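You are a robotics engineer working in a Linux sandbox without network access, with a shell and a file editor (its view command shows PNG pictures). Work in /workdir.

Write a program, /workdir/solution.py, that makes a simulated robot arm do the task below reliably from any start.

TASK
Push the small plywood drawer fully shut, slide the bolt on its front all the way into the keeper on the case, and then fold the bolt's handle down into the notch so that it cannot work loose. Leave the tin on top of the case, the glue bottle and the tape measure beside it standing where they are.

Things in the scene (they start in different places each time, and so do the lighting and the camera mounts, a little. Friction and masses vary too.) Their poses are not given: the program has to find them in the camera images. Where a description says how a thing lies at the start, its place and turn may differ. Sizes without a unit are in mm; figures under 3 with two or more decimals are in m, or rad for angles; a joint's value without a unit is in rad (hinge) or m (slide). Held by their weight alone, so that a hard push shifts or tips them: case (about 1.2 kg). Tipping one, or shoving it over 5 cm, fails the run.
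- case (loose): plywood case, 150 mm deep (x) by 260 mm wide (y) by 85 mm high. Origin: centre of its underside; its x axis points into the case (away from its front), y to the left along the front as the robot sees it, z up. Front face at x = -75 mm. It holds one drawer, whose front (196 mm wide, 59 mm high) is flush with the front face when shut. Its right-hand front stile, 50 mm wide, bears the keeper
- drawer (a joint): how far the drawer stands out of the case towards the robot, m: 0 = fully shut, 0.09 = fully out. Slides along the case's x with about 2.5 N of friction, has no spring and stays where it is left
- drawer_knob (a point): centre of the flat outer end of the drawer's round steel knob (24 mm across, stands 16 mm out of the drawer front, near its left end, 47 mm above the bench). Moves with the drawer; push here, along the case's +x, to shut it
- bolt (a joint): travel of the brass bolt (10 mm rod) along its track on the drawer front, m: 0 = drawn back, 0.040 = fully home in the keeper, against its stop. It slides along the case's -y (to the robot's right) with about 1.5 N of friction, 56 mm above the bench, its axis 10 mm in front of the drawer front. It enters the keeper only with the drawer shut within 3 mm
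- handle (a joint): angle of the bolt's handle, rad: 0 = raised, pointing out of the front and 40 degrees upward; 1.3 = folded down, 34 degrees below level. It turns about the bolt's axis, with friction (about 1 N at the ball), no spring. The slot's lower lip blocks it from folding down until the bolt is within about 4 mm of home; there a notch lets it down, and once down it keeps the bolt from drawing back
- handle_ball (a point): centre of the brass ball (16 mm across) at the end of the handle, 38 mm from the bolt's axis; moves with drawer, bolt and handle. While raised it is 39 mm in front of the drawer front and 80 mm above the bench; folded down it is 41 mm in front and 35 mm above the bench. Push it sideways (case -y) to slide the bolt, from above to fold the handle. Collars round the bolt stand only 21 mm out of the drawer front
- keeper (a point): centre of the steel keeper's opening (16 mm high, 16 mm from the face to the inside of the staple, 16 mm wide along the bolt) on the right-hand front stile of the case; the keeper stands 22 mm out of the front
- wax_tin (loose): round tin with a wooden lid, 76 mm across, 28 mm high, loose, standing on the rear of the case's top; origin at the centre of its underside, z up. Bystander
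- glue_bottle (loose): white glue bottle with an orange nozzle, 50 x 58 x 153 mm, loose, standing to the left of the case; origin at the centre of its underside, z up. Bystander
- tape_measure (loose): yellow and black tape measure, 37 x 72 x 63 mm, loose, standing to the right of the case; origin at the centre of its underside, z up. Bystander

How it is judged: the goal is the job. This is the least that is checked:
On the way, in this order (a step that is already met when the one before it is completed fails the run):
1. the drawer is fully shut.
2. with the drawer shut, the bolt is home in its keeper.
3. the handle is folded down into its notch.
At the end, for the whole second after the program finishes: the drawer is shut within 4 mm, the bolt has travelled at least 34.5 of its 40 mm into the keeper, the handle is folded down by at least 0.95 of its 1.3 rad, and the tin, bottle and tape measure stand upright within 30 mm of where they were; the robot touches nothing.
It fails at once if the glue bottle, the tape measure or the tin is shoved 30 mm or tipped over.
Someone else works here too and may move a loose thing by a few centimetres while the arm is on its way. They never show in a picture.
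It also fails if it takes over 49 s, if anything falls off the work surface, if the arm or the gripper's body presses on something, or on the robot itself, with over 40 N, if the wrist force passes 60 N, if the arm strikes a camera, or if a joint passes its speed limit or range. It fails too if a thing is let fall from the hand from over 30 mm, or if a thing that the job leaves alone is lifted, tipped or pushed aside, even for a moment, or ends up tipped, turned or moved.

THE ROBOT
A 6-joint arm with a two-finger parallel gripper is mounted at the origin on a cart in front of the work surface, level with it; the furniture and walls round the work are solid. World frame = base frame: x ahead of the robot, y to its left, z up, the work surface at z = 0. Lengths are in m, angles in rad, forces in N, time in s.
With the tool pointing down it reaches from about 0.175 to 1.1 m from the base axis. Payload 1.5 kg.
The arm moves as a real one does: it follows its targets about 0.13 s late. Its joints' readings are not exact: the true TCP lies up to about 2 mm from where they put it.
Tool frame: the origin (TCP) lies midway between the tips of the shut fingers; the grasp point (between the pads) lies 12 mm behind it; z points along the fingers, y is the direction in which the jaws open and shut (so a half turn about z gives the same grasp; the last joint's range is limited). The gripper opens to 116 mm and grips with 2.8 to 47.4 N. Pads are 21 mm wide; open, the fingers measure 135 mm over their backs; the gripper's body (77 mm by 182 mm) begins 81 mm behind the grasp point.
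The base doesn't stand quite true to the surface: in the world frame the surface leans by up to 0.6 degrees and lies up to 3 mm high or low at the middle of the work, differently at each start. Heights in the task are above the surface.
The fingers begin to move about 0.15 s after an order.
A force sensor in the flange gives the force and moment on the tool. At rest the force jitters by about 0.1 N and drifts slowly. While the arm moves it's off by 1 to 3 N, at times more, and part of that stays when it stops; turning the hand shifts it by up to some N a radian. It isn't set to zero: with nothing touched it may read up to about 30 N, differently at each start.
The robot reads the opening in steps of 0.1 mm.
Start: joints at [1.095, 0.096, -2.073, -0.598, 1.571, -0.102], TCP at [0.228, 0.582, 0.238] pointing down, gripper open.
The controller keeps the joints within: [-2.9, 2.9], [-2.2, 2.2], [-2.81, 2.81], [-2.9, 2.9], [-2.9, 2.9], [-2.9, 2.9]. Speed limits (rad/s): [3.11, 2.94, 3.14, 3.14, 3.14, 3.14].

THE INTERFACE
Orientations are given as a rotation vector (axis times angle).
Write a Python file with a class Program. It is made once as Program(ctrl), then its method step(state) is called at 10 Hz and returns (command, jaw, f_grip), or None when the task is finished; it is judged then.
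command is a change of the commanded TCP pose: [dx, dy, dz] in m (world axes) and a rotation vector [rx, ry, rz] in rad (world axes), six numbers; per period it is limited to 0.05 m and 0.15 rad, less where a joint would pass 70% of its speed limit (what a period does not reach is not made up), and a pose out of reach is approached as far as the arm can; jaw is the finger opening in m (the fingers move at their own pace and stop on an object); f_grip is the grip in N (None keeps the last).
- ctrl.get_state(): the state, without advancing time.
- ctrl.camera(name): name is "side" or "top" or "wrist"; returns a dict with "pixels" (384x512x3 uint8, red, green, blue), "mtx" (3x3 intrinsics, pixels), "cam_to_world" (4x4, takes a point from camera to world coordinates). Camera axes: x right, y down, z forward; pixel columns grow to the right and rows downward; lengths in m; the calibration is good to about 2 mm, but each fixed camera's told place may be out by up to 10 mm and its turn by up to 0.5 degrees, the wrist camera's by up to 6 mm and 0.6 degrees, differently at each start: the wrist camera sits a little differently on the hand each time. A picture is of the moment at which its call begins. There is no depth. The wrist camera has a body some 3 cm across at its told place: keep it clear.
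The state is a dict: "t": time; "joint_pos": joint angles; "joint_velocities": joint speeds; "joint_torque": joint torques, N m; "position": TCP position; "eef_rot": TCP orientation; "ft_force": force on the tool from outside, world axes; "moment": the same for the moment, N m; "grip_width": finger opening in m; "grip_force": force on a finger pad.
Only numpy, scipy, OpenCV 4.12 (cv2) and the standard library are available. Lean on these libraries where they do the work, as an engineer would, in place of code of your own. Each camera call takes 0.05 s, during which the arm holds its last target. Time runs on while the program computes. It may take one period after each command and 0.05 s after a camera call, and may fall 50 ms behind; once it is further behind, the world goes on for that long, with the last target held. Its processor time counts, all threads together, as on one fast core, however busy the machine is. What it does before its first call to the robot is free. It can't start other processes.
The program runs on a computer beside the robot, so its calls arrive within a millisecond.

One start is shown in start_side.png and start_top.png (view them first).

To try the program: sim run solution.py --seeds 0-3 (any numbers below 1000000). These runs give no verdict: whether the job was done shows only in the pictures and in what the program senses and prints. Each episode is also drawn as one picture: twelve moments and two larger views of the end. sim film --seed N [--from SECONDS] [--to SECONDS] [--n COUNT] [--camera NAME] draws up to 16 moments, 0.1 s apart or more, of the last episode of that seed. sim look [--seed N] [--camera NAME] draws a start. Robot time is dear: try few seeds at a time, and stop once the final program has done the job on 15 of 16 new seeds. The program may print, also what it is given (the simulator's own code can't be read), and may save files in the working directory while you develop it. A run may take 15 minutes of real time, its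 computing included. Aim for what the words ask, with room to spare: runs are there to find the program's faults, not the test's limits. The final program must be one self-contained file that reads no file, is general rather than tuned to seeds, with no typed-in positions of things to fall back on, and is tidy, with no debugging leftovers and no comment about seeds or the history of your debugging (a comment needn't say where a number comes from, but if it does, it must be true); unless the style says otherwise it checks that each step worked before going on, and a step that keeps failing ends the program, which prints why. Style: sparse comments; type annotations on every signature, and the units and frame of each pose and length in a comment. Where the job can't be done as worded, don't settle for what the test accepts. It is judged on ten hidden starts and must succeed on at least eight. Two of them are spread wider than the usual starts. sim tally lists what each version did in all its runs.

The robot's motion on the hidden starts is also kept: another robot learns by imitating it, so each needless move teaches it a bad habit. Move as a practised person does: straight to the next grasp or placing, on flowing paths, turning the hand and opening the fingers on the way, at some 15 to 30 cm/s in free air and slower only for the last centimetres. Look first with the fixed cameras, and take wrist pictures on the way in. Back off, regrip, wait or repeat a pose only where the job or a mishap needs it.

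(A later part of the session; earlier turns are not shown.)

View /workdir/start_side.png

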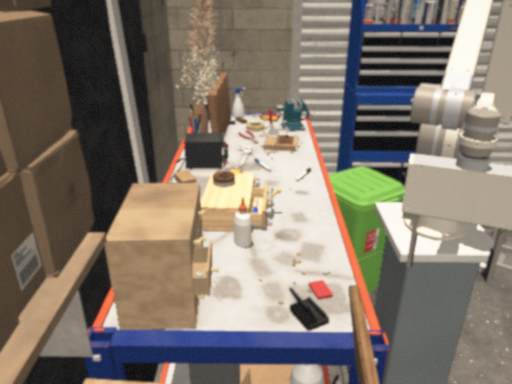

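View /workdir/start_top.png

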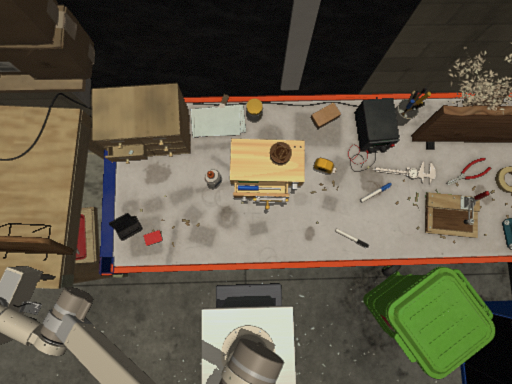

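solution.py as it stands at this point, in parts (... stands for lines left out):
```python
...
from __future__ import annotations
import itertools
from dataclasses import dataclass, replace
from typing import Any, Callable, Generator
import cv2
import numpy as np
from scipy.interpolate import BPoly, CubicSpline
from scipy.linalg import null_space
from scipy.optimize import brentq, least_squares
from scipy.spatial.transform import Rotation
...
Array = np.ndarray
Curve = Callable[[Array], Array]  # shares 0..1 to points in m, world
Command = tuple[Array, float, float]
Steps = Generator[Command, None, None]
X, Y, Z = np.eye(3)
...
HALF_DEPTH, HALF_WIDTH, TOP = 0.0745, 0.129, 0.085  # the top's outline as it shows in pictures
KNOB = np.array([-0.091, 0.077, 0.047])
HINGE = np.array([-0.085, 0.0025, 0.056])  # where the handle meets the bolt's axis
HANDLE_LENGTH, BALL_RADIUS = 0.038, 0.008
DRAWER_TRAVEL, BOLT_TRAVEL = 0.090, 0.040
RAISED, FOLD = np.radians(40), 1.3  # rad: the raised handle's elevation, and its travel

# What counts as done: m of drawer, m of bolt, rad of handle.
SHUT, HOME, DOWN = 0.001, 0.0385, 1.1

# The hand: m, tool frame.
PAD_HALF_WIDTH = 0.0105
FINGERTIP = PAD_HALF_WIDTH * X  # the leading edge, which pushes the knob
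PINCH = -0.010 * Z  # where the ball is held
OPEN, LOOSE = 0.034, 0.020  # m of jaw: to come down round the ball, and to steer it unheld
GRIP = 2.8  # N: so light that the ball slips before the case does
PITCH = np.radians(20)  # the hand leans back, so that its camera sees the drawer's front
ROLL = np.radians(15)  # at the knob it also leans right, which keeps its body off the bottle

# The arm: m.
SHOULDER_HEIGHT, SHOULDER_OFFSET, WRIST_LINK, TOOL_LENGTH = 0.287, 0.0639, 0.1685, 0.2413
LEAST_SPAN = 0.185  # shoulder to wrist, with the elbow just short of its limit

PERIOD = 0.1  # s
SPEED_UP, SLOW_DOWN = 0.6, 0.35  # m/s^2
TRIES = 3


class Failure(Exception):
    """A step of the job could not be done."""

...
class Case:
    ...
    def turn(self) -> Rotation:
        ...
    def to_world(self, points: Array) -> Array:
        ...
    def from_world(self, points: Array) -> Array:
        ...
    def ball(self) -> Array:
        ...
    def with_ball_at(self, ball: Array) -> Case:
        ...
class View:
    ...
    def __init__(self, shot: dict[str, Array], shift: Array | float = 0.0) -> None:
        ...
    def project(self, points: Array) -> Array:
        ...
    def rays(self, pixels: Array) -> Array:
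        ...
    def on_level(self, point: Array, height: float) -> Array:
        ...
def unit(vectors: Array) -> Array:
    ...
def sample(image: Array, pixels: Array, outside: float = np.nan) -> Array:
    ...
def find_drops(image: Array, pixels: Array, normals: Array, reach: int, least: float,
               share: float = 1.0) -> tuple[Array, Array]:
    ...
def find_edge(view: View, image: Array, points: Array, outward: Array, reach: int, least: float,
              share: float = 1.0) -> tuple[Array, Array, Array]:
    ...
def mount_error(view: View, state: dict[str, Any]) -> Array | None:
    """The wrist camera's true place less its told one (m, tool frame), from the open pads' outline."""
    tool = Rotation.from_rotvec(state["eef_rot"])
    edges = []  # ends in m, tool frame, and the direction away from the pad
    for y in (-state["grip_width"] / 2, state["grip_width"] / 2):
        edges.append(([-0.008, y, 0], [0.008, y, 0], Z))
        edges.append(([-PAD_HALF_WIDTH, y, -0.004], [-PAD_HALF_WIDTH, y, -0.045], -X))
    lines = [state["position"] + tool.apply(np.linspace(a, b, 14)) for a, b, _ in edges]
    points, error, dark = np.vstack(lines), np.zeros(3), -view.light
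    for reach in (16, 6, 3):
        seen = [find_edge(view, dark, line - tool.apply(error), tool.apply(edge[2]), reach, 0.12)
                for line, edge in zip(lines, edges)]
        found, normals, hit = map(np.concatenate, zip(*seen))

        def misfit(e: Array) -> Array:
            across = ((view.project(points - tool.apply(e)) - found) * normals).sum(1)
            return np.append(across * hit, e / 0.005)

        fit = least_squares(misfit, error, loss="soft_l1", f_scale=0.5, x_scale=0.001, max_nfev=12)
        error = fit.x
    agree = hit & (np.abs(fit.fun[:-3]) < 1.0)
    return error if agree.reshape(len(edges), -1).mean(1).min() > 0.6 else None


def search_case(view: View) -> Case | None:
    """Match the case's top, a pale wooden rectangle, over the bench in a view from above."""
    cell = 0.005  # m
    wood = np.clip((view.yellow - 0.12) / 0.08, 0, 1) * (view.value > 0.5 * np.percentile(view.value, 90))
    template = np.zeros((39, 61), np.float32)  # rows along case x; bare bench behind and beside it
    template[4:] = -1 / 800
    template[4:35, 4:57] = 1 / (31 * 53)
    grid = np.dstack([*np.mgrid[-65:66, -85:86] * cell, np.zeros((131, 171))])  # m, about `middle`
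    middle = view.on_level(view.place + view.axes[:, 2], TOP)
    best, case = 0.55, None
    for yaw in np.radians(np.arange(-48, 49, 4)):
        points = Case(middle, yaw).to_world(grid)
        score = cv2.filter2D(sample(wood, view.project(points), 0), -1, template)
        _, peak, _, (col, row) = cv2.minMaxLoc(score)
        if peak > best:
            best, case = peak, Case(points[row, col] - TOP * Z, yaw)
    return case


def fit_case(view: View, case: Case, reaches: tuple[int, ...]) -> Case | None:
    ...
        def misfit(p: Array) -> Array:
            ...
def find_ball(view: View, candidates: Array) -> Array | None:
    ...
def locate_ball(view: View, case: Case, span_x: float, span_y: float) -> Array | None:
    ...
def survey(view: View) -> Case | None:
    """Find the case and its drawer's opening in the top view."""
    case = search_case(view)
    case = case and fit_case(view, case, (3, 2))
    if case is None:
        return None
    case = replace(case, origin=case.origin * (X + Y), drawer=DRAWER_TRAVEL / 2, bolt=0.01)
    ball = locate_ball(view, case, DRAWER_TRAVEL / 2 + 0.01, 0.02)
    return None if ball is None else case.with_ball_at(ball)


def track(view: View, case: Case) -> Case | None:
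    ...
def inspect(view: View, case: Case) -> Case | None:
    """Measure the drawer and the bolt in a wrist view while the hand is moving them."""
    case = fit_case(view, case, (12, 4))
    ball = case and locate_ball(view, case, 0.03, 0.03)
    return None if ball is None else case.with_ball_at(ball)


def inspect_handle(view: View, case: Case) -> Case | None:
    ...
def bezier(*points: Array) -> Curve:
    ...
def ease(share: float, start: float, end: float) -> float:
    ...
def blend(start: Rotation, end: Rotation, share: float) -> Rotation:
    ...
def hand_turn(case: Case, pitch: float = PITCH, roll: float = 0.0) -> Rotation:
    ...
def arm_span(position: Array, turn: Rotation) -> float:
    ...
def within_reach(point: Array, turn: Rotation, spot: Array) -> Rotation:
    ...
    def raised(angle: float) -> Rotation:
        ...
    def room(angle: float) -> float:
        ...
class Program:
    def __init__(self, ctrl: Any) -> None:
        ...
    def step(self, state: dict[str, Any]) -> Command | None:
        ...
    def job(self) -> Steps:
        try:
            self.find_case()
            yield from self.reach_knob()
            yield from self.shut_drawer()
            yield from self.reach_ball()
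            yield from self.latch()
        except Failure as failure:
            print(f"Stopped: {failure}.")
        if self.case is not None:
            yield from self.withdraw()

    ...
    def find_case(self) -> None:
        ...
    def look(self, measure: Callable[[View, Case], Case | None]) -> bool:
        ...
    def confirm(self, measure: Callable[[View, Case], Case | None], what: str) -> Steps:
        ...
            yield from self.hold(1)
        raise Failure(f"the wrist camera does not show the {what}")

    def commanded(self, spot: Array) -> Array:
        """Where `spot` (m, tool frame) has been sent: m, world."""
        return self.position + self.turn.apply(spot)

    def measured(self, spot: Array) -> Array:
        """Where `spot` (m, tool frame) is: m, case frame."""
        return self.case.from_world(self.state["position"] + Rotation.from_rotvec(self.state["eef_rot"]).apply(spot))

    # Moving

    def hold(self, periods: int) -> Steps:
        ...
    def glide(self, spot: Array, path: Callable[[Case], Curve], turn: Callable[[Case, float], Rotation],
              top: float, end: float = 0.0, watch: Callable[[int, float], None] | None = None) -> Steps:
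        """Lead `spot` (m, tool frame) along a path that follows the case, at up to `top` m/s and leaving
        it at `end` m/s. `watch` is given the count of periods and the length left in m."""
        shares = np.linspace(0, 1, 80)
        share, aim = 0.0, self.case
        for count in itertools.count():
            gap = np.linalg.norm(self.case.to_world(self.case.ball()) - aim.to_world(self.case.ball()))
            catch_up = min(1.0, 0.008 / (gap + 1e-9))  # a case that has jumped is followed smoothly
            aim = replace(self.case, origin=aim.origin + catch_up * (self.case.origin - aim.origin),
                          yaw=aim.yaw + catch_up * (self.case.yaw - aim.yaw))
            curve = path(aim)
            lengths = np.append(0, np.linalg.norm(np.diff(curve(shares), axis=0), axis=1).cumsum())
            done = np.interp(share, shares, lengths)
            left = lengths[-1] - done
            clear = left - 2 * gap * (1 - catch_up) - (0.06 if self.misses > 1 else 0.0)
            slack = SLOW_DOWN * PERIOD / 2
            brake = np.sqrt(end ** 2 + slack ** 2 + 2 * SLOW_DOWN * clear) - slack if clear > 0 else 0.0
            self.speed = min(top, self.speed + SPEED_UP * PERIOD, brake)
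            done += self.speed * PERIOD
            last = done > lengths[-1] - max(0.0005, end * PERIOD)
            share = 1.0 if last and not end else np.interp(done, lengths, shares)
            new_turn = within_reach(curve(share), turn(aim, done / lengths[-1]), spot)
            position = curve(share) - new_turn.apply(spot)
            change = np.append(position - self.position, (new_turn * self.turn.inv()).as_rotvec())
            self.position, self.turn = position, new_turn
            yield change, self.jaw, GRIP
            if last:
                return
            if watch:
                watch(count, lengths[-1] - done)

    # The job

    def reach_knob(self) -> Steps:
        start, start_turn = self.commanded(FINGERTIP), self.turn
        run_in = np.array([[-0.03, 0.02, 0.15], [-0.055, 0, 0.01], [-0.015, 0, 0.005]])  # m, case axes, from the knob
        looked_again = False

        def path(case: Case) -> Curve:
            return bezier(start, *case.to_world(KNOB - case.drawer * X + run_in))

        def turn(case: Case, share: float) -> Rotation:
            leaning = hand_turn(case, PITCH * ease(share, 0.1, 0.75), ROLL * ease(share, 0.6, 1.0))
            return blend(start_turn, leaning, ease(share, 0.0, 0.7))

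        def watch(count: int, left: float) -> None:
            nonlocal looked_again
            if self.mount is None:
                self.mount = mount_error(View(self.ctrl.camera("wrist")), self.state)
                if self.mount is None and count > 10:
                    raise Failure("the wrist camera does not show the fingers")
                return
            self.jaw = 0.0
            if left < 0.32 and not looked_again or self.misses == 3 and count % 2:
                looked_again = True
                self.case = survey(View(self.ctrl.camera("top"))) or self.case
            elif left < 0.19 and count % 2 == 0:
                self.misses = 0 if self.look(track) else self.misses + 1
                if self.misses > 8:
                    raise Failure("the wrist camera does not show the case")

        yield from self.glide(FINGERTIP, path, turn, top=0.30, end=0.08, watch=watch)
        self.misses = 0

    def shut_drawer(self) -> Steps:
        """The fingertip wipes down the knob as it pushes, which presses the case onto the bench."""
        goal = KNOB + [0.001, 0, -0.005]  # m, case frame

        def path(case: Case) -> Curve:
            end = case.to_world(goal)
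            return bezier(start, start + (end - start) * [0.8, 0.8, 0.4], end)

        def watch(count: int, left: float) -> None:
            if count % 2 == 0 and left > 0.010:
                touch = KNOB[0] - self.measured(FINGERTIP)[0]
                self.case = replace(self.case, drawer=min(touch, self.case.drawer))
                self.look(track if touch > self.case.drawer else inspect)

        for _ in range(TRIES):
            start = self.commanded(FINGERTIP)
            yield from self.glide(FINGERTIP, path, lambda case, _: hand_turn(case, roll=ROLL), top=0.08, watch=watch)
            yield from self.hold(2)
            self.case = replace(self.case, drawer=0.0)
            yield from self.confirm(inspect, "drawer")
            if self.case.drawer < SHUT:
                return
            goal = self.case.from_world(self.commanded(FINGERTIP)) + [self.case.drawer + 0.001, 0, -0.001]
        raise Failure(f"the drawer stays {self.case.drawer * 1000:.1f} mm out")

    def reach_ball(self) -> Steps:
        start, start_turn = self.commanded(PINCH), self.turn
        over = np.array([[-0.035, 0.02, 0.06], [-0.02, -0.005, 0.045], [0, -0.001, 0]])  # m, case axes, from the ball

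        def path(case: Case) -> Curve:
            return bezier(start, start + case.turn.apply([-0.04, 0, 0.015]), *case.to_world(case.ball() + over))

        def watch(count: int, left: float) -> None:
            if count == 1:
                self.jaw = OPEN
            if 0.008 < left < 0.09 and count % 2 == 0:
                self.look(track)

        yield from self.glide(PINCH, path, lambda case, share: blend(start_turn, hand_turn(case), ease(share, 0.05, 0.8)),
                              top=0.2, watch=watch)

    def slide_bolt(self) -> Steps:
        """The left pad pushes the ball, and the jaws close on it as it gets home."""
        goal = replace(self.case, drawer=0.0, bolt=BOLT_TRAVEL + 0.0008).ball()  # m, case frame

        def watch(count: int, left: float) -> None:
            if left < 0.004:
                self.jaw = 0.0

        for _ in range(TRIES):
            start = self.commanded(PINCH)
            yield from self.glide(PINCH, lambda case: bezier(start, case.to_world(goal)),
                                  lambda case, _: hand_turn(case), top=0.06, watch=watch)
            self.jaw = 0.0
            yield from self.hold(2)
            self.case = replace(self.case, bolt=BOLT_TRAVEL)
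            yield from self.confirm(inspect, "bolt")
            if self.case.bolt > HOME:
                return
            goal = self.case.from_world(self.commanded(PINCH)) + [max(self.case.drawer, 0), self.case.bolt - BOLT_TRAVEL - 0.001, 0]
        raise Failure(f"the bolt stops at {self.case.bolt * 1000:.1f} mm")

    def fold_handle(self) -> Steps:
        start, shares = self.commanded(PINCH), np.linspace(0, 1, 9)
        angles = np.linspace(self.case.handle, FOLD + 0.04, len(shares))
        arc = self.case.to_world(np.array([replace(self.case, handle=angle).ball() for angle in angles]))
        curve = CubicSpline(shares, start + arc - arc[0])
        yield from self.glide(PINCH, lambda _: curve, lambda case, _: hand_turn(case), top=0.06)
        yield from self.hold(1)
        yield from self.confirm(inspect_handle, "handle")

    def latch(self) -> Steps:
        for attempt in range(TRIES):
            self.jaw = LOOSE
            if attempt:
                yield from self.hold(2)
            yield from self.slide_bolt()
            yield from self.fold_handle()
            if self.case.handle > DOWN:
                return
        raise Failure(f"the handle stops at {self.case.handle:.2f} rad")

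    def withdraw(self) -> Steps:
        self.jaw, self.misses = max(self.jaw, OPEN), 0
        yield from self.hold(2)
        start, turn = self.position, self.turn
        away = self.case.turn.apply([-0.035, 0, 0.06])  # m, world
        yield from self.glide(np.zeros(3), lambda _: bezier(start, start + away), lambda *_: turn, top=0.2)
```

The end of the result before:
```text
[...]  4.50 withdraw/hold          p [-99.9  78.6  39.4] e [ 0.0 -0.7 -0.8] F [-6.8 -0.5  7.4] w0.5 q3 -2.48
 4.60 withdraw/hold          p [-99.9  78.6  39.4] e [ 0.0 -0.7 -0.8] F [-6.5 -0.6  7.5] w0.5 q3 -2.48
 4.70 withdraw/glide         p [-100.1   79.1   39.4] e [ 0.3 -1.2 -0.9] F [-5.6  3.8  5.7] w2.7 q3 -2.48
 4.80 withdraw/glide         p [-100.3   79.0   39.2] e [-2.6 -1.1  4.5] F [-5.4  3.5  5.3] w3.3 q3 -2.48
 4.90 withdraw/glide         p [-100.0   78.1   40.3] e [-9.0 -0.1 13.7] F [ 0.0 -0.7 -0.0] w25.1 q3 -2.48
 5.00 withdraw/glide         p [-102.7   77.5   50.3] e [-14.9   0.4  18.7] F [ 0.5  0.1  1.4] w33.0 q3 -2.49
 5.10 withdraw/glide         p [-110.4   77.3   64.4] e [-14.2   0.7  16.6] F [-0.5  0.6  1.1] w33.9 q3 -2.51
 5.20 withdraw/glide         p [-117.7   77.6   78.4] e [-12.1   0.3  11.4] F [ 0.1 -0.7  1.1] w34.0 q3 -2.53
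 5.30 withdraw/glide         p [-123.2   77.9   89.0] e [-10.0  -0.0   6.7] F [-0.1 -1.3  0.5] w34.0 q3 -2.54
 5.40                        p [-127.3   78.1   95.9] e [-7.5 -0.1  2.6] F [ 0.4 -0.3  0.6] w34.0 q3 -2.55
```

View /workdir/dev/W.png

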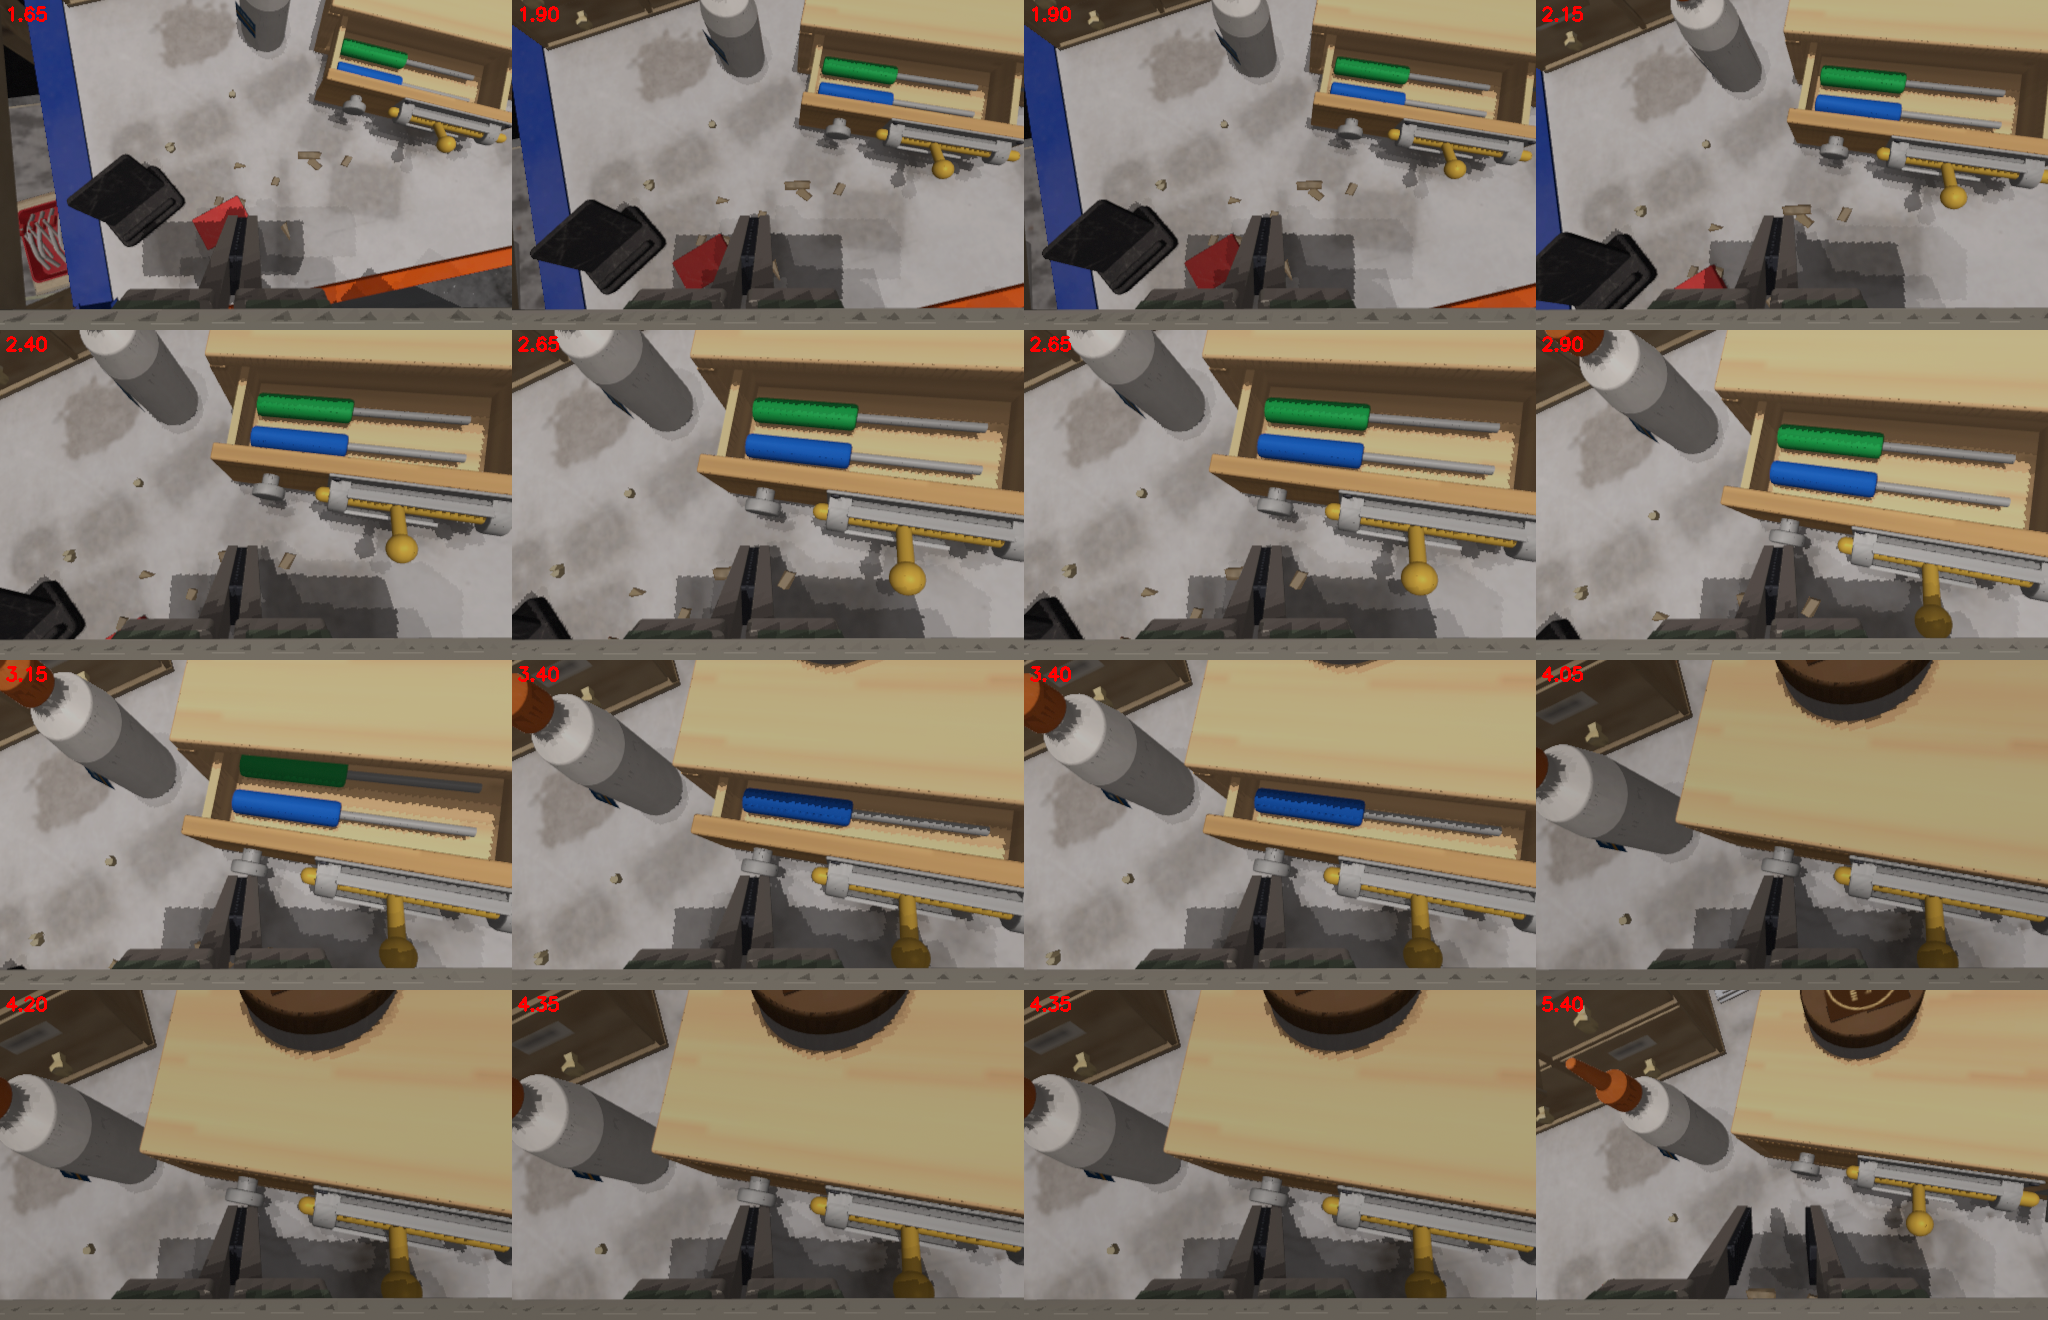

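```bash
cd /workdir; cat > dev/jt.py <<'E'
import pickle,sys,numpy as np
from scipy.spatial.transform import Rotation as Rot
from scipy.optimize import least_squares
np.set_printoptions(precision=1,suppress=True,linewidth=220,floatmode='fixed',sign=' ')
E=lambda a,v:Rot.from_euler(a,v)
B=Rot.from_matrix([[0,0,1],[0,-1,0],[1,0,0]])
def fk(q):
    R1=E('z',q[0]);R2=R1*E('y',q[1]);R3=R2*E('y',-q[2]);R4=R3*E('y',q[3]);R=R4*E('z',q[4]-np.pi/2)*B*E('z',q[5])
    return np.array([0,0,.287])+R1.apply([0,.0639,0])+R2.apply([0,0,.4728])+R3.apply([0,0,.4937])+R4.apply([0,0,.1685])+R.apply([0,0,.2413]),R
d=pickle.load(open(f'dev/log_{sys.argv[1]}.pkl','rb'));R=d['rows']
s=R[60]['st'];p,r=fk(s['joint_pos']);print((p-s['position'])*1e3,(r*Rot.from_rotvec(s['eef_rot']).inv()).as_rotvec()*1e3)
turn=Rot.from_rotvec(R[0]['st']['eef_rot']);last=None
for r in R[:-1]:
    s=r['st']
    q=least_squares(lambda q:np.r_[fk(q)[0]-r['cmd'],(fk(q)[1]*turn.inv()).as_rotvec()],s['joint_pos']).x
    if s['t']>float(sys.argv[2]): print('%.2f'%s['t'],r['ph'][-14:].ljust(14),'dq',(q-last)*1e3,'e',(q-s['joint_pos'])*1e3)
    last=q;turn=Rot.from_rotvec(r['r'][0][3:])*turn
E
python3 dev/jt.py 34460244 4
```

```text
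[-0.1  0.0  0.0] [ 0.0  0.0  0.0]
4.10 ut_drawer/hold dq [ 7.6 12.0  5.6 -9.9  0.3  8.4] e [ 10.6  18.4   8.6 -13.6  -0.8  11.5]
4.20 ut_drawer/hold dq [ 0.0  0.0  0.0 -0.0 -0.0  0.0] e [ 1.7  5.2  2.0 -3.7 -1.2  2.6]
4.30 ach_ball/glide dq [ 0.0  0.0  0.0 -0.0 -0.0  0.0] e [-0.8  0.9  0.1 -0.9 -1.1 -0.2]
4.45 ach_ball/glide dq [-11.5 -17.2  -7.3  15.2  -0.4 -12.6] e [-12.3 -16.2  -7.2  14.5  -1.5 -13.4]
4.55 ach_ball/glide dq [-20.9 -38.3 -10.3  32.5  -3.7 -22.8] e [-28.9 -45.9 -17.1  39.2  -5.5 -26.3]
4.65 ach_ball/glide dq [-21.4 -53.1 -11.9  21.4 -16.6 -22.8] e [-32.9 -65.9 -21.3  33.0 -19.7 -29.6]
4.75 ach_ball/glide dq [-13.3 -46.2 -10.1 -10.6 -27.3 -14.2] e [-25.1 -62.8 -19.1   2.9 -32.6 -23.3]
4.85 ach_ball/glide dq [ -6.9 -30.2  -3.9 -30.1 -29.9  -8.9] e [-16.0 -44.0 -12.6 -28.4 -39.0 -16.4]
5.00 ach_ball/glide dq [ -4.7  -8.5  10.1 -30.8 -25.5  -8.8] e [ -9.5  -8.9   3.9 -33.7 -30.4 -11.4]
5.10 ach_ball/glide dq [  1.3  30.6  25.3 -35.1 -15.1  -1.0] e [ -3.8  27.1  28.6 -42.4 -23.8  -5.4]
5.25 ach_ball/glide dq [  9.7  65.3  23.1 -49.4  -3.7   9.1] e [  7.3  69.5  28.7 -49.8  -8.3   6.7]
5.35 ach_ball/glide dq [  9.3  46.7  10.7 -38.9  -1.5   9.7] e [ 15.1  70.1  19.5 -49.7  -5.0  12.4]
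5.50 ach_ball/glide dq [  8.6  35.8   6.2 -32.4  -1.5   9.4] e [ 14.6  39.0   8.6 -36.5  -3.5  10.9]
5.60 ach_ball/glide dq [  4.2  18.1   2.8 -16.6  -0.7   4.4] e [ 11.6  29.9   7.0 -25.8  -2.9   7.7]
5.70 ide_bolt/glide dq [ 0.8  3.3  0.5 -3.0 -0.1  0.8] e [  5.7  11.4   3.5 -10.3  -2.0   3.0]
5.80 ide_bolt/glide dq [-6.7  3.9 10.2  8.3  1.1 -6.9] e [-4.0  6.5 11.1  4.2 -0.6 -5.4]
5.90 ide_bolt/glide dq [-6.5  4.0 10.3  8.3  1.1 -6.8] e [-10.5   7.9  14.3  12.5   0.5 -10.0]
6.00 ide_bolt/glide dq [-6.4  4.1 10.3  8.2  1.1 -6.6] e [-13.6   8.6  14.1  14.1   1.4  -9.8]
6.10 ide_bolt/glide dq [-6.2  4.2 10.4  8.2  1.0 -6.5] e [-12.7   8.3  13.4  12.9   0.4  -9.4]
6.20 ide_bolt/glide dq [-6.1  4.3 10.5  8.1  1.0 -6.3] e [-10.9   7.7  12.8  11.6  -0.2  -8.9]
6.30 lide_bolt/hold dq [-2.5  1.8  4.3  3.3  0.4 -2.6] e [-6.0  5.0  7.0  6.7 -0.1 -5.5]
6.40 lide_bolt/hold dq [-0.0 -0.0  0.0  0.0 -0.0 -0.0] e [-1.5  2.2  0.9  2.0 -0.9 -2.1]
6.50 d_handle/glide dq [-0.0 -0.0  0.0  0.0 -0.0 -0.0] e [-0.3  1.7 -0.1  0.2 -1.5 -1.0]
6.65 d_handle/glide dq [ -7.1  12.6  -3.0 -11.6   2.0 -13.1] e [ -7.1  13.6  -3.1 -11.5   0.5 -11.8]
6.75 d_handle/glide dq [ -5.2  16.0  -2.4 -16.7   0.8  -5.4] e [ -7.7  21.6  -5.5 -25.6   0.4  -8.9]
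6.85 d_handle/glide dq [ -3.5  18.3  -1.0 -18.1   0.5  -3.6] e [ -5.2  24.1  -6.4 -25.6  -0.2  -6.1]
6.95 d_handle/glide dq [ -1.7  20.0   0.5 -19.0   0.3  -1.8] e [ -2.5  25.2  -4.6 -25.1  -0.4  -3.6]
7.05 d_handle/glide dq [  0.1  21.1   2.0 -19.2  -0.0   0.2] e [  0.0  26.4  -1.5 -23.1  -0.3  -1.3]
7.15 d_handle/glide dq [  2.0  21.6   3.4 -18.9  -0.3   2.1] e [  2.4  27.2   1.8 -22.9  -1.1   1.2]
7.25 d_handle/glide dq [  3.8  21.4   4.7 -18.0  -0.6   3.9] e [  6.2  27.3   6.5 -21.5  -2.7   5.1]
7.35 d_handle/glide dq [  5.4  20.6   5.8 -16.5  -0.8   5.7] e [ 10.9  26.6  12.1 -20.0  -3.5   7.2]
7.45 ld_handle/hold dq [ 3.2  9.5  3.2 -7.3 -0.5  3.3] e [  9.4  16.0  10.5 -12.2  -3.0   5.3]
7.55 withdraw/hold  dq [ 0.0  0.0  0.0 -0.0 -0.0  0.0] e [ 4.2  3.2  5.1 -4.6 -1.3  1.6]
7.70 withdraw/hold  dq [ 0.0  0.0  0.0 -0.0 -0.0  0.0] e [ 0.8  0.7  2.9 -1.5 -1.3 -0.1]
7.80 withdraw/glide dq [ 0.0 -0.0  0.0  0.0 -0.0  0.0] e [ 0.1  0.7  2.2 -1.5 -1.4 -0.4]
7.90 withdraw/glide dq [ -5.9 -20.2  -6.2  15.9   0.9  -6.1] e [ -5.9 -19.3  -4.7  14.4  -0.5  -6.5]
8.00 withdraw/glide dq [-11.8 -41.1 -11.7  33.2   1.8 -12.3] e [-17.2 -48.4 -16.4  40.1   1.3 -14.7]
8.10 withdraw/glide dq [-17.3 -60.6 -15.3  50.9   2.6 -18.0] e [-26.3 -72.4 -25.3  59.3   3.5 -21.6]
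8.20 withdraw/glide dq [-14.1 -49.3 -10.7  43.2   2.0 -14.7] e [-25.5 -67.2 -22.2  58.8   3.3 -20.9]
8.30 withdraw/glide dq [-10.6 -37.3  -7.1  33.6   1.5 -11.1] e [-21.2 -50.5 -16.8  49.7   2.8 -17.5]
8.40 withdraw/glide dq [ -7.1 -24.8  -4.3  22.8   1.0  -7.4] e [-16.6 -33.5 -13.0  37.4   2.2 -13.2]
```

```bash
cd /workdir; python3 - <<'E'
s=open('solution.py').read()
def rep(a,b):
    global s
    assert s.count(a)==1,a
    s=s.replace(a,b)
rep("PAD_HALF_WIDTH = 0.0105\n","PAD_HALF_WIDTH, PAD_END = 0.0105, -0.0022  # the pads stop short of the tips\n")
rep("([-0.008, y, 0], [0.008, y, 0], Z)","([-0.008, y, PAD_END], [0.008, y, PAD_END], Z)")
rep("[-PAD_HALF_WIDTH, y, -0.004]","[-PAD_HALF_WIDTH, y, -0.006]")
rep("np.arange(-48, 49, 4)","np.arange(-60, 61, 5)")
rep("fit_case(view, case, (3, 2))","fit_case(view, case, (4, 2))")
rep("TRIES = 3\n","MOST_TURN = 0.13  # rad per period\nTRIES = 3\n")
rep("self.speed + SPEED_UP * PERIOD, brake)","self.speed + min(SPEED_UP * PERIOD, top / 3), brake)")
rep("""            new_turn = within_reach(curve(share), turn(aim, done / lengths[-1]), spot)
""","""            wanted = turn(aim, done / lengths[-1])
            wanted = blend(self.turn, wanted, MOST_TURN / max(MOST_TURN, (wanted * self.turn.inv()).magnitude()))
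            new_turn = within_reach(curve(share), wanted, spot)
""")
a=s.index("    def shut_drawer")
s=s[:a]+'''    def shut_drawer(self) -> Steps:
        """The fingertip wipes down the knob as it pushes, which presses the case onto the bench."""
        goal = KNOB + [0.0012, 0, -0.005]  # m, case frame

        def path(case: Case) -> Curve:
            end = case.to_world(goal)
            return bezier(start, start + (end - start) * [0.8, 0.8, 0.4], end)

        def watch(count: int, left: float) -> None:
            if count % 2 == 0 and left > 0.010:
                self.look(track if self.drawer_at_tip() > self.case.drawer + 0.003 else self.inspect_push)

        for _ in range(TRIES):
            start = self.commanded(FINGERTIP)
            yield from self.glide(FINGERTIP, path, lambda case, _: hand_turn(case, roll=ROLL), top=0.08, watch=watch)
            yield from self.hold(2)
            yield from self.confirm(self.inspect_push, "drawer")
            if self.case.drawer < SHUT:
                return
            goal = self.case.from_world(self.commanded(FINGERTIP)) + [self.case.drawer + 0.0012, 0, -0.001]
        raise Failure(f"the drawer stays {self.case.drawer * 1000:.1f} mm out")

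    def reach_ball(self) -> Steps:
        start, start_turn = self.commanded(PINCH), self.turn
        over = np.array([[-0.035, 0.02, 0.06], [-0.022, -0.005, 0.045], [-0.005, 0, 0]])  # m, case axes, from the ball
        seen = False

        def path(case: Case) -> Curve:
            return bezier(start, start + case.turn.apply([-0.04, 0, 0.015]), *case.to_world(case.ball() + over))

        def turn(case: Case, share: float) -> Rotation:
            return blend(start_turn, hand_turn(case), ease(share, 0.05, 0.8))

        def watch(count: int, left: float) -> None:
            nonlocal seen
            if count == 1:
                self.jaw = OPEN
            if 0.008 < left < 0.09 and count % 2 == 0:
                seen |= self.look(track)

        yield from self.glide(PINCH, path, turn, top=0.2, watch=watch)
        if not seen:
            yield from self.confirm(track, "ball")
        if self.case.drawer > AJAR:
            raise Failure(f"the drawer is {self.case.drawer * 1000:.1f} mm out after the push")

    def slide_bolt(self) -> Steps:
        """The left pad pushes the ball, wiping inward so that the drawer stays shut and the bolt
        meets its keeper. The jaws close on the ball as it gets home."""
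        goal = replace(self.case, drawer=-0.002, bolt=BOLT_TRAVEL + 0.0005).ball()  # m, case frame

        def path(case: Case) -> Curve:
            along = case.from_world(start) * [0.8, 0.5, 0.5] + goal * [0.2, 0.5, 0.5]
            return bezier(start, case.to_world(along), case.to_world(goal))

        def watch(count: int, left: float) -> None:
            if left < 0.004:
                self.jaw = 0.0

        start = self.commanded(PINCH)
        yield from self.glide(PINCH, path, lambda case, _: hand_turn(case), top=0.05, watch=watch)
        self.jaw = 0.0
        yield from self.hold(2)
        yield from self.drive_home()

    def drive_home(self) -> Steps:
        """With the ball pinched: check the bolt, and push it on if it is short of its stop."""
        for attempt in range(TRIES + 1):
            self.case = replace(self.case, bolt=BOLT_TRAVEL)
            yield from self.confirm(inspect, "bolt")
            if self.case.bolt > HOME:
                return
            if attempt < TRIES:
                start = self.commanded(PINCH)
                inward = self.case.turn.apply(max(self.case.drawer + 0.001, 0) * X)  # m, world
                onward = self.case.turn.apply((self.case.bolt - BOLT_TRAVEL - 0.001) * Y)
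                curve = bezier(start, start + inward, start + inward + onward)
                yield from self.glide(PINCH, lambda _: curve, lambda case, _: hand_turn(case), top=0.04)
                yield from self.hold(2)
        raise Failure(f"the bolt stops at {self.case.bolt * 1000:.1f} mm")

    def fold_handle(self) -> Steps:
        start, shares = self.commanded(PINCH), np.linspace(0, 1, 9)
        arc = np.array([replace(self.case, handle=angle).ball()
                        for angle in np.linspace(self.case.handle, FOLD + 0.03, len(shares))])  # m, case frame
        arc -= 0.0007 * shares[:, None] ** 2 * Y  # keeps the bolt against its stop
        curve = CubicSpline(shares, start + self.case.turn.apply(arc - arc[0]))
        yield from self.glide(PINCH, lambda _: curve, lambda case, _: hand_turn(case), top=0.04)
        yield from self.hold(1)
        yield from self.confirm(inspect_handle, "handle")

    def latch(self) -> Steps:
        for attempt in range(TRIES):
            self.jaw = LOOSE
            if attempt:
                yield from self.hold(2)
            yield from self.slide_bolt()
            yield from self.fold_handle()
            if self.case.handle > DOWN:
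                self.case = replace(self.case, handle=FOLD)
                yield from self.drive_home()
                return
        raise Failure(f"the handle stops at {self.case.handle:.2f} rad")

    def withdraw(self) -> Steps:
        self.misses = 0
        if self.state["grip_width"] > BALL_RADIUS:
            self.jaw = OPEN
            yield from self.hold(2)
        start, turn = self.position, self.turn
        curve = bezier(*(start + self.case.turn.apply([[0, 0, 0], [-0.03, 0, 0.015], [-0.04, 0, 0.06]])))
        yield from self.glide(np.zeros(3), lambda _: curve, lambda *_: turn, top=0.2)
'''
rep("SHUT, HOME, DOWN = 0.001, 0.0385, 1.1\n","SHUT, HOME, DOWN = 0.0005, 0.038, 1.1\nAJAR = 0.003  # m of drawer at which the bolt misses its keeper\n")
a=s.index("    def measured");b=s.index("    # Moving")
s=s[:a]+'''    def drawer_at_tip(self, case: Case | None = None) -> float:
        """The drawer's opening in m at which its knob touches the fingertip."""
        tip = self.state["position"] + Rotation.from_rotvec(self.state["eef_rot"]).apply(FINGERTIP)
        return KNOB[0] - (case or self.case).from_world(tip)[0]

    def inspect_push(self, view: View, case: Case) -> Case | None:
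        """Measure the drawer while pushing it: by the fingertip if the hand hides the ball."""
        case = fit_case(view, case, (12, 4))
        if case is None:
            return None
        case = replace(case, drawer=self.drawer_at_tip(case))
        ball = locate_ball(view, case, 0.03, 0.015)
        return case if ball is None else case.with_ball_at(ball)

'''+s[b:]
rep('"""Measure the drawer and the bolt in a wrist view while the hand is moving them."""','"""Measure the drawer and the bolt in a wrist view while the hand holds the ball."""')
open('solution.py','w').write(s)
E
cat > dev/dry.py <<'E'
# kinematic dry run: perfect perception, checks joint steps and clearances
import sys,numpy as np
sys.path.insert(0,'/workdir')
import solution as S
from solution import *
def ik(p,R):
    z=R.apply(Z);w=p-0.2413*z;a=np.arctan2(w[1],w[0])-np.arcsin(0.0639/np.hypot(w[0],w[1]))
    n=np.array([-np.sin(a),np.cos(a),0]);e=np.cross(n,Z);z4=unit(np.cross(z,n));v=w-0.1685*z4-0.0639*n-0.287*Z
    q3=-np.arccos(np.clip((v@v-.4728**2-.4937**2)/(2*.4728*.4937),-1,1))
    q2=np.arctan2(v@e,v[2])-np.arctan2(.4937*np.sin(-q3),.4728+.4937*np.cos(q3));t=np.arctan2(z4@e,z4[2])
    M=Rotation.from_euler('ZY',[a,t]).inv()*R;zz=M.apply(Z);q5=np.arctan2(zz[1],zz[0])
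    B=Rotation.from_matrix([[0,0,1],[0,-1,0],[1,0,0]]);q6=((Rotation.from_euler('z',q5)*B).inv()*M).as_rotvec()[2]
    return np.array([a,q2,q3,t-q2+q3,q5+np.pi/2,q6])
def boxd(P,lo,hi): return np.linalg.norm(np.maximum(np.maximum(lo-P,P-hi),0),axis=-1).min()
class C:
    def get_state(s): return dict(position=np.array([0.2274,0.5816,0.2377]),eef_rot=np.array([2.594,1.7709,-0.0022]),grip_width=.116)
    def camera(s,n): return None
S.View=lambda *a:None;S.mount_error=lambda *a:np.zeros(3);S.track=S.inspect=lambda v,c:c;S.inspect_handle=lambda v,c:replace(c,handle=1.3)
Program.inspect_push=lambda s,v,c:replace(c,drawer=min(c.drawer,s.drawer_at_tip(c)))
for x,y,yaw,d in [(.63,-.05,0,.05),(.59,0.01,13,.045),(.585,.01,39,.045),(.6,.03,-25,.065),(.6,.06,-45,.07),(.55,-.05,0,.08),(.56,-.18,40,.08),(.56,.05,40,.08),(.72,-.18,-45,.03),(.72,-.2,45,.05),(.56,-.18,-45,.08)]:
    c=Case(np.array([x,y,0]),np.radians(yaw),d,0.005);S.survey=lambda v:c
    P=Program(C());st=C().get_state();Q=[ik(P.position,P.turn)];rot=0;bot=ball=1;lag=None;pm=90;n=0;w=.116
    bottle=c.to_world(np.array([[bx,.175,z] for bx in(-.12,-.08,-.04) for z in np.linspace(0,.153,12)]));rad=np.tile(np.interp(np.linspace(0,.153,12),[.11,.125,.14,.153],[.029,.012,.006,.003]),3)
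    while (r:=P.step(st)) is not None:
        st=dict(position=P.position,eef_rot=P.turn.as_rotvec(),grip_width=max(P.jaw,.016));Q.append(ik(P.position,P.turn));rot=max(rot,np.linalg.norm(r[0][3:]));w+=np.clip(P.jaw-w,-.013,.013)
        ph=P.steps.gi_yieldfrom.gi_code.co_name
        L=P.turn.inv().apply(bottle-P.position);bot=min(bot,min(boxd(l,np.array([-.039,-.091,-.2]),np.array([.039,.091,-.093]))-k for l,k in zip(L,rad)),min(boxd(l,np.array([-.011,-.012-w/2,-.1]),np.array([.011,.012+w/2,0]))-k for l,k in zip(L,rad)))
        if ph=='reach_knob':n+=1
        if ph=='shut_drawer' and lag is None: lag=(P.turn*hand_turn(c,roll=ROLL).inv()).magnitude()
        if ph in('reach_knob','shut_drawer','reach_ball'):
            l=P.turn.inv().apply(P.case.to_world(P.case.ball())-P.position)
            ball=min(ball,boxd(l,np.array([-.011,w/2,-.1]),np.array([.011,w/2+.011,0]))-.008,boxd(l,np.array([-.011,-w/2-.011,-.1]),np.array([.011,-w/2,0]))-.008)
    Q=np.array(Q);print(x,y,yaw,d,'n',n,len(Q),'dq',np.abs(np.diff(Q,axis=0)).max(0).round(2),'q3 %.2f q4 %.2f rot %.2f lag %.0f bottle %.0f ball %.0f'%(Q[:,2].min(),Q[:,3].min(),rot,np.degrees(lag or 0),bot*1e3,ball*1e3))
E
python3 dev/dry.py
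```

```text
0.63 -0.05 0 0.05 n 26 85 dq [0.11 0.12 0.05 0.14 0.08 0.09] q3 -2.76 q4 -1.84 rot 0.12 lag 0 bottle 21 ball 9
0.59 0.01 13 0.045 n 25 83 dq [0.11 0.12 0.06 0.19 0.06 0.1 ] q3 -2.76 q4 -1.85 rot 0.10 lag 0 bottle 21 ball 9
0.585 0.01 39 0.045 n 27 86 dq [0.12 0.1  0.06 0.06 0.09 0.12] q3 -2.76 q4 -1.54 rot 0.09 lag 0 bottle 3 ball 9
0.6 0.03 -25 0.065 n 22 82 dq [0.07 0.1  0.04 0.21 0.05 0.09] q3 -2.68 q4 -2.01 rot 0.13 lag 0 bottle 21 ball 9
0.6 0.06 -45 0.07 n 21 82 dq [0.05 0.09 0.03 0.17 0.03 0.09] q3 -2.55 q4 -1.77 rot 0.13 lag 0 bottle 21 ball 9
0.55 -0.05 0 0.08 n 25 88 dq [0.11 0.17 0.06 0.23 0.07 0.11] q3 -2.76 q4 -1.98 rot 0.12 lag 20 bottle 21 ball 9
0.56 -0.18 40 0.08 n 34 96 dq [0.16 0.12 0.05 0.06 0.12 0.15] q3 -2.76 q4 -1.27 rot 0.13 lag 0 bottle 9 ball 9
0.56 0.05 40 0.08 n 27 89 dq [0.1  0.09 0.06 0.08 0.06 0.1 ] q3 -2.76 q4 -1.60 rot 0.07 lag 0 bottle 21 ball 9
0.72 -0.18 -45 0.03 n 31 87 dq [0.06 0.06 0.03 0.09 0.05 0.09] q3 -2.37 q4 -1.72 rot 0.13 lag 0 bottle 21 ball 9
0.72 -0.2 45 0.05 n 36 95 dq [0.09 0.06 0.06 0.06 0.04 0.07] q3 -2.69 q4 -1.09 rot 0.07 lag 0 bottle -7 ball 9
0.56 -0.18 -45 0.08 n 27 89 dq [0.08 0.1  0.04 0.18 0.05 0.09] q3 -2.71 q4 -2.06 rot 0.13 lag 0 bottle 21 ball 9
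```

```bash
cd /workdir; python3 - <<'E'
s=open('solution.py').read()
s=s.replace("SPEED_UP, SLOW_DOWN = 0.6, 0.35","SPEED_UP, SLOW_DOWN = 0.6, 0.22")
s=s.replace("""        run_in = np.array([[-0.03, 0.02, 0.15], [-0.055, 0, 0.01], [-0.015, 0, 0.005]])  # m, case axes, from the knob
""","""        # Over the bottle and in from the front: m, case axes, from the knob.
        run_in = np.array([[-0.04, 0.12, 0.19], [-0.05, 0, 0.09], [-0.055, 0, 0.01], [-0.015, 0, 0.005]])
""")
s=s.replace("PITCH * ease(share, 0.1, 0.75), ROLL * ease(share, 0.6, 1.0)","PITCH * ease(share, 0.0, 0.7), ROLL * ease(share, 0.6, 1.0)")
open('solution.py','w').write(s)
E
python3 dev/dry.py
```

```text
0.63 -0.05 0 0.05 n 28 90 dq [0.1  0.1  0.05 0.1  0.07 0.08] q3 -2.76 q4 -1.84 rot 0.12 lag 0 bottle 21 ball 9
0.59 0.01 13 0.045 n 27 89 dq [0.11 0.11 0.06 0.17 0.06 0.1 ] q3 -2.76 q4 -1.85 rot 0.10 lag 0 bottle 21 ball 9
0.585 0.01 39 0.045 n 30 91 dq [0.1  0.1  0.06 0.07 0.08 0.1 ] q3 -2.76 q4 -1.54 rot 0.08 lag 0 bottle 21 ball 9
0.6 0.03 -25 0.065 n 24 88 dq [0.05 0.09 0.04 0.17 0.05 0.08] q3 -2.68 q4 -2.01 rot 0.13 lag 0 bottle 21 ball 9
0.6 0.06 -45 0.07 n 24 88 dq [0.05 0.08 0.04 0.17 0.03 0.1 ] q3 -2.55 q4 -1.77 rot 0.13 lag 0 bottle 21 ball 9
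0.55 -0.05 0 0.08 n 27 93 dq [0.12 0.17 0.06 0.23 0.07 0.11] q3 -2.76 q4 -1.98 rot 0.12 lag 20 bottle 21 ball 9
0.56 -0.18 40 0.08 n 36 102 dq [0.16 0.14 0.06 0.08 0.12 0.16] q3 -2.76 q4 -1.27 rot 0.13 lag 0 bottle 21 ball 9
0.56 0.05 40 0.08 n 29 95 dq [0.1  0.09 0.06 0.08 0.05 0.09] q3 -2.76 q4 -1.60 rot 0.07 lag 1 bottle 21 ball 9
0.72 -0.18 -45 0.03 n 33 93 dq [0.05 0.06 0.03 0.08 0.05 0.09] q3 -2.37 q4 -1.72 rot 0.13 lag 0 bottle 21 ball 9
0.72 -0.2 45 0.05 n 38 101 dq [0.1  0.07 0.06 0.06 0.04 0.07] q3 -2.71 q4 -1.09 rot 0.07 lag 0 bottle 21 ball 9
0.56 -0.18 -45 0.08 n 29 95 dq [0.07 0.09 0.04 0.15 0.05 0.08] q3 -2.71 q4 -2.06 rot 0.13 lag 0 bottle 21 ball 9
```

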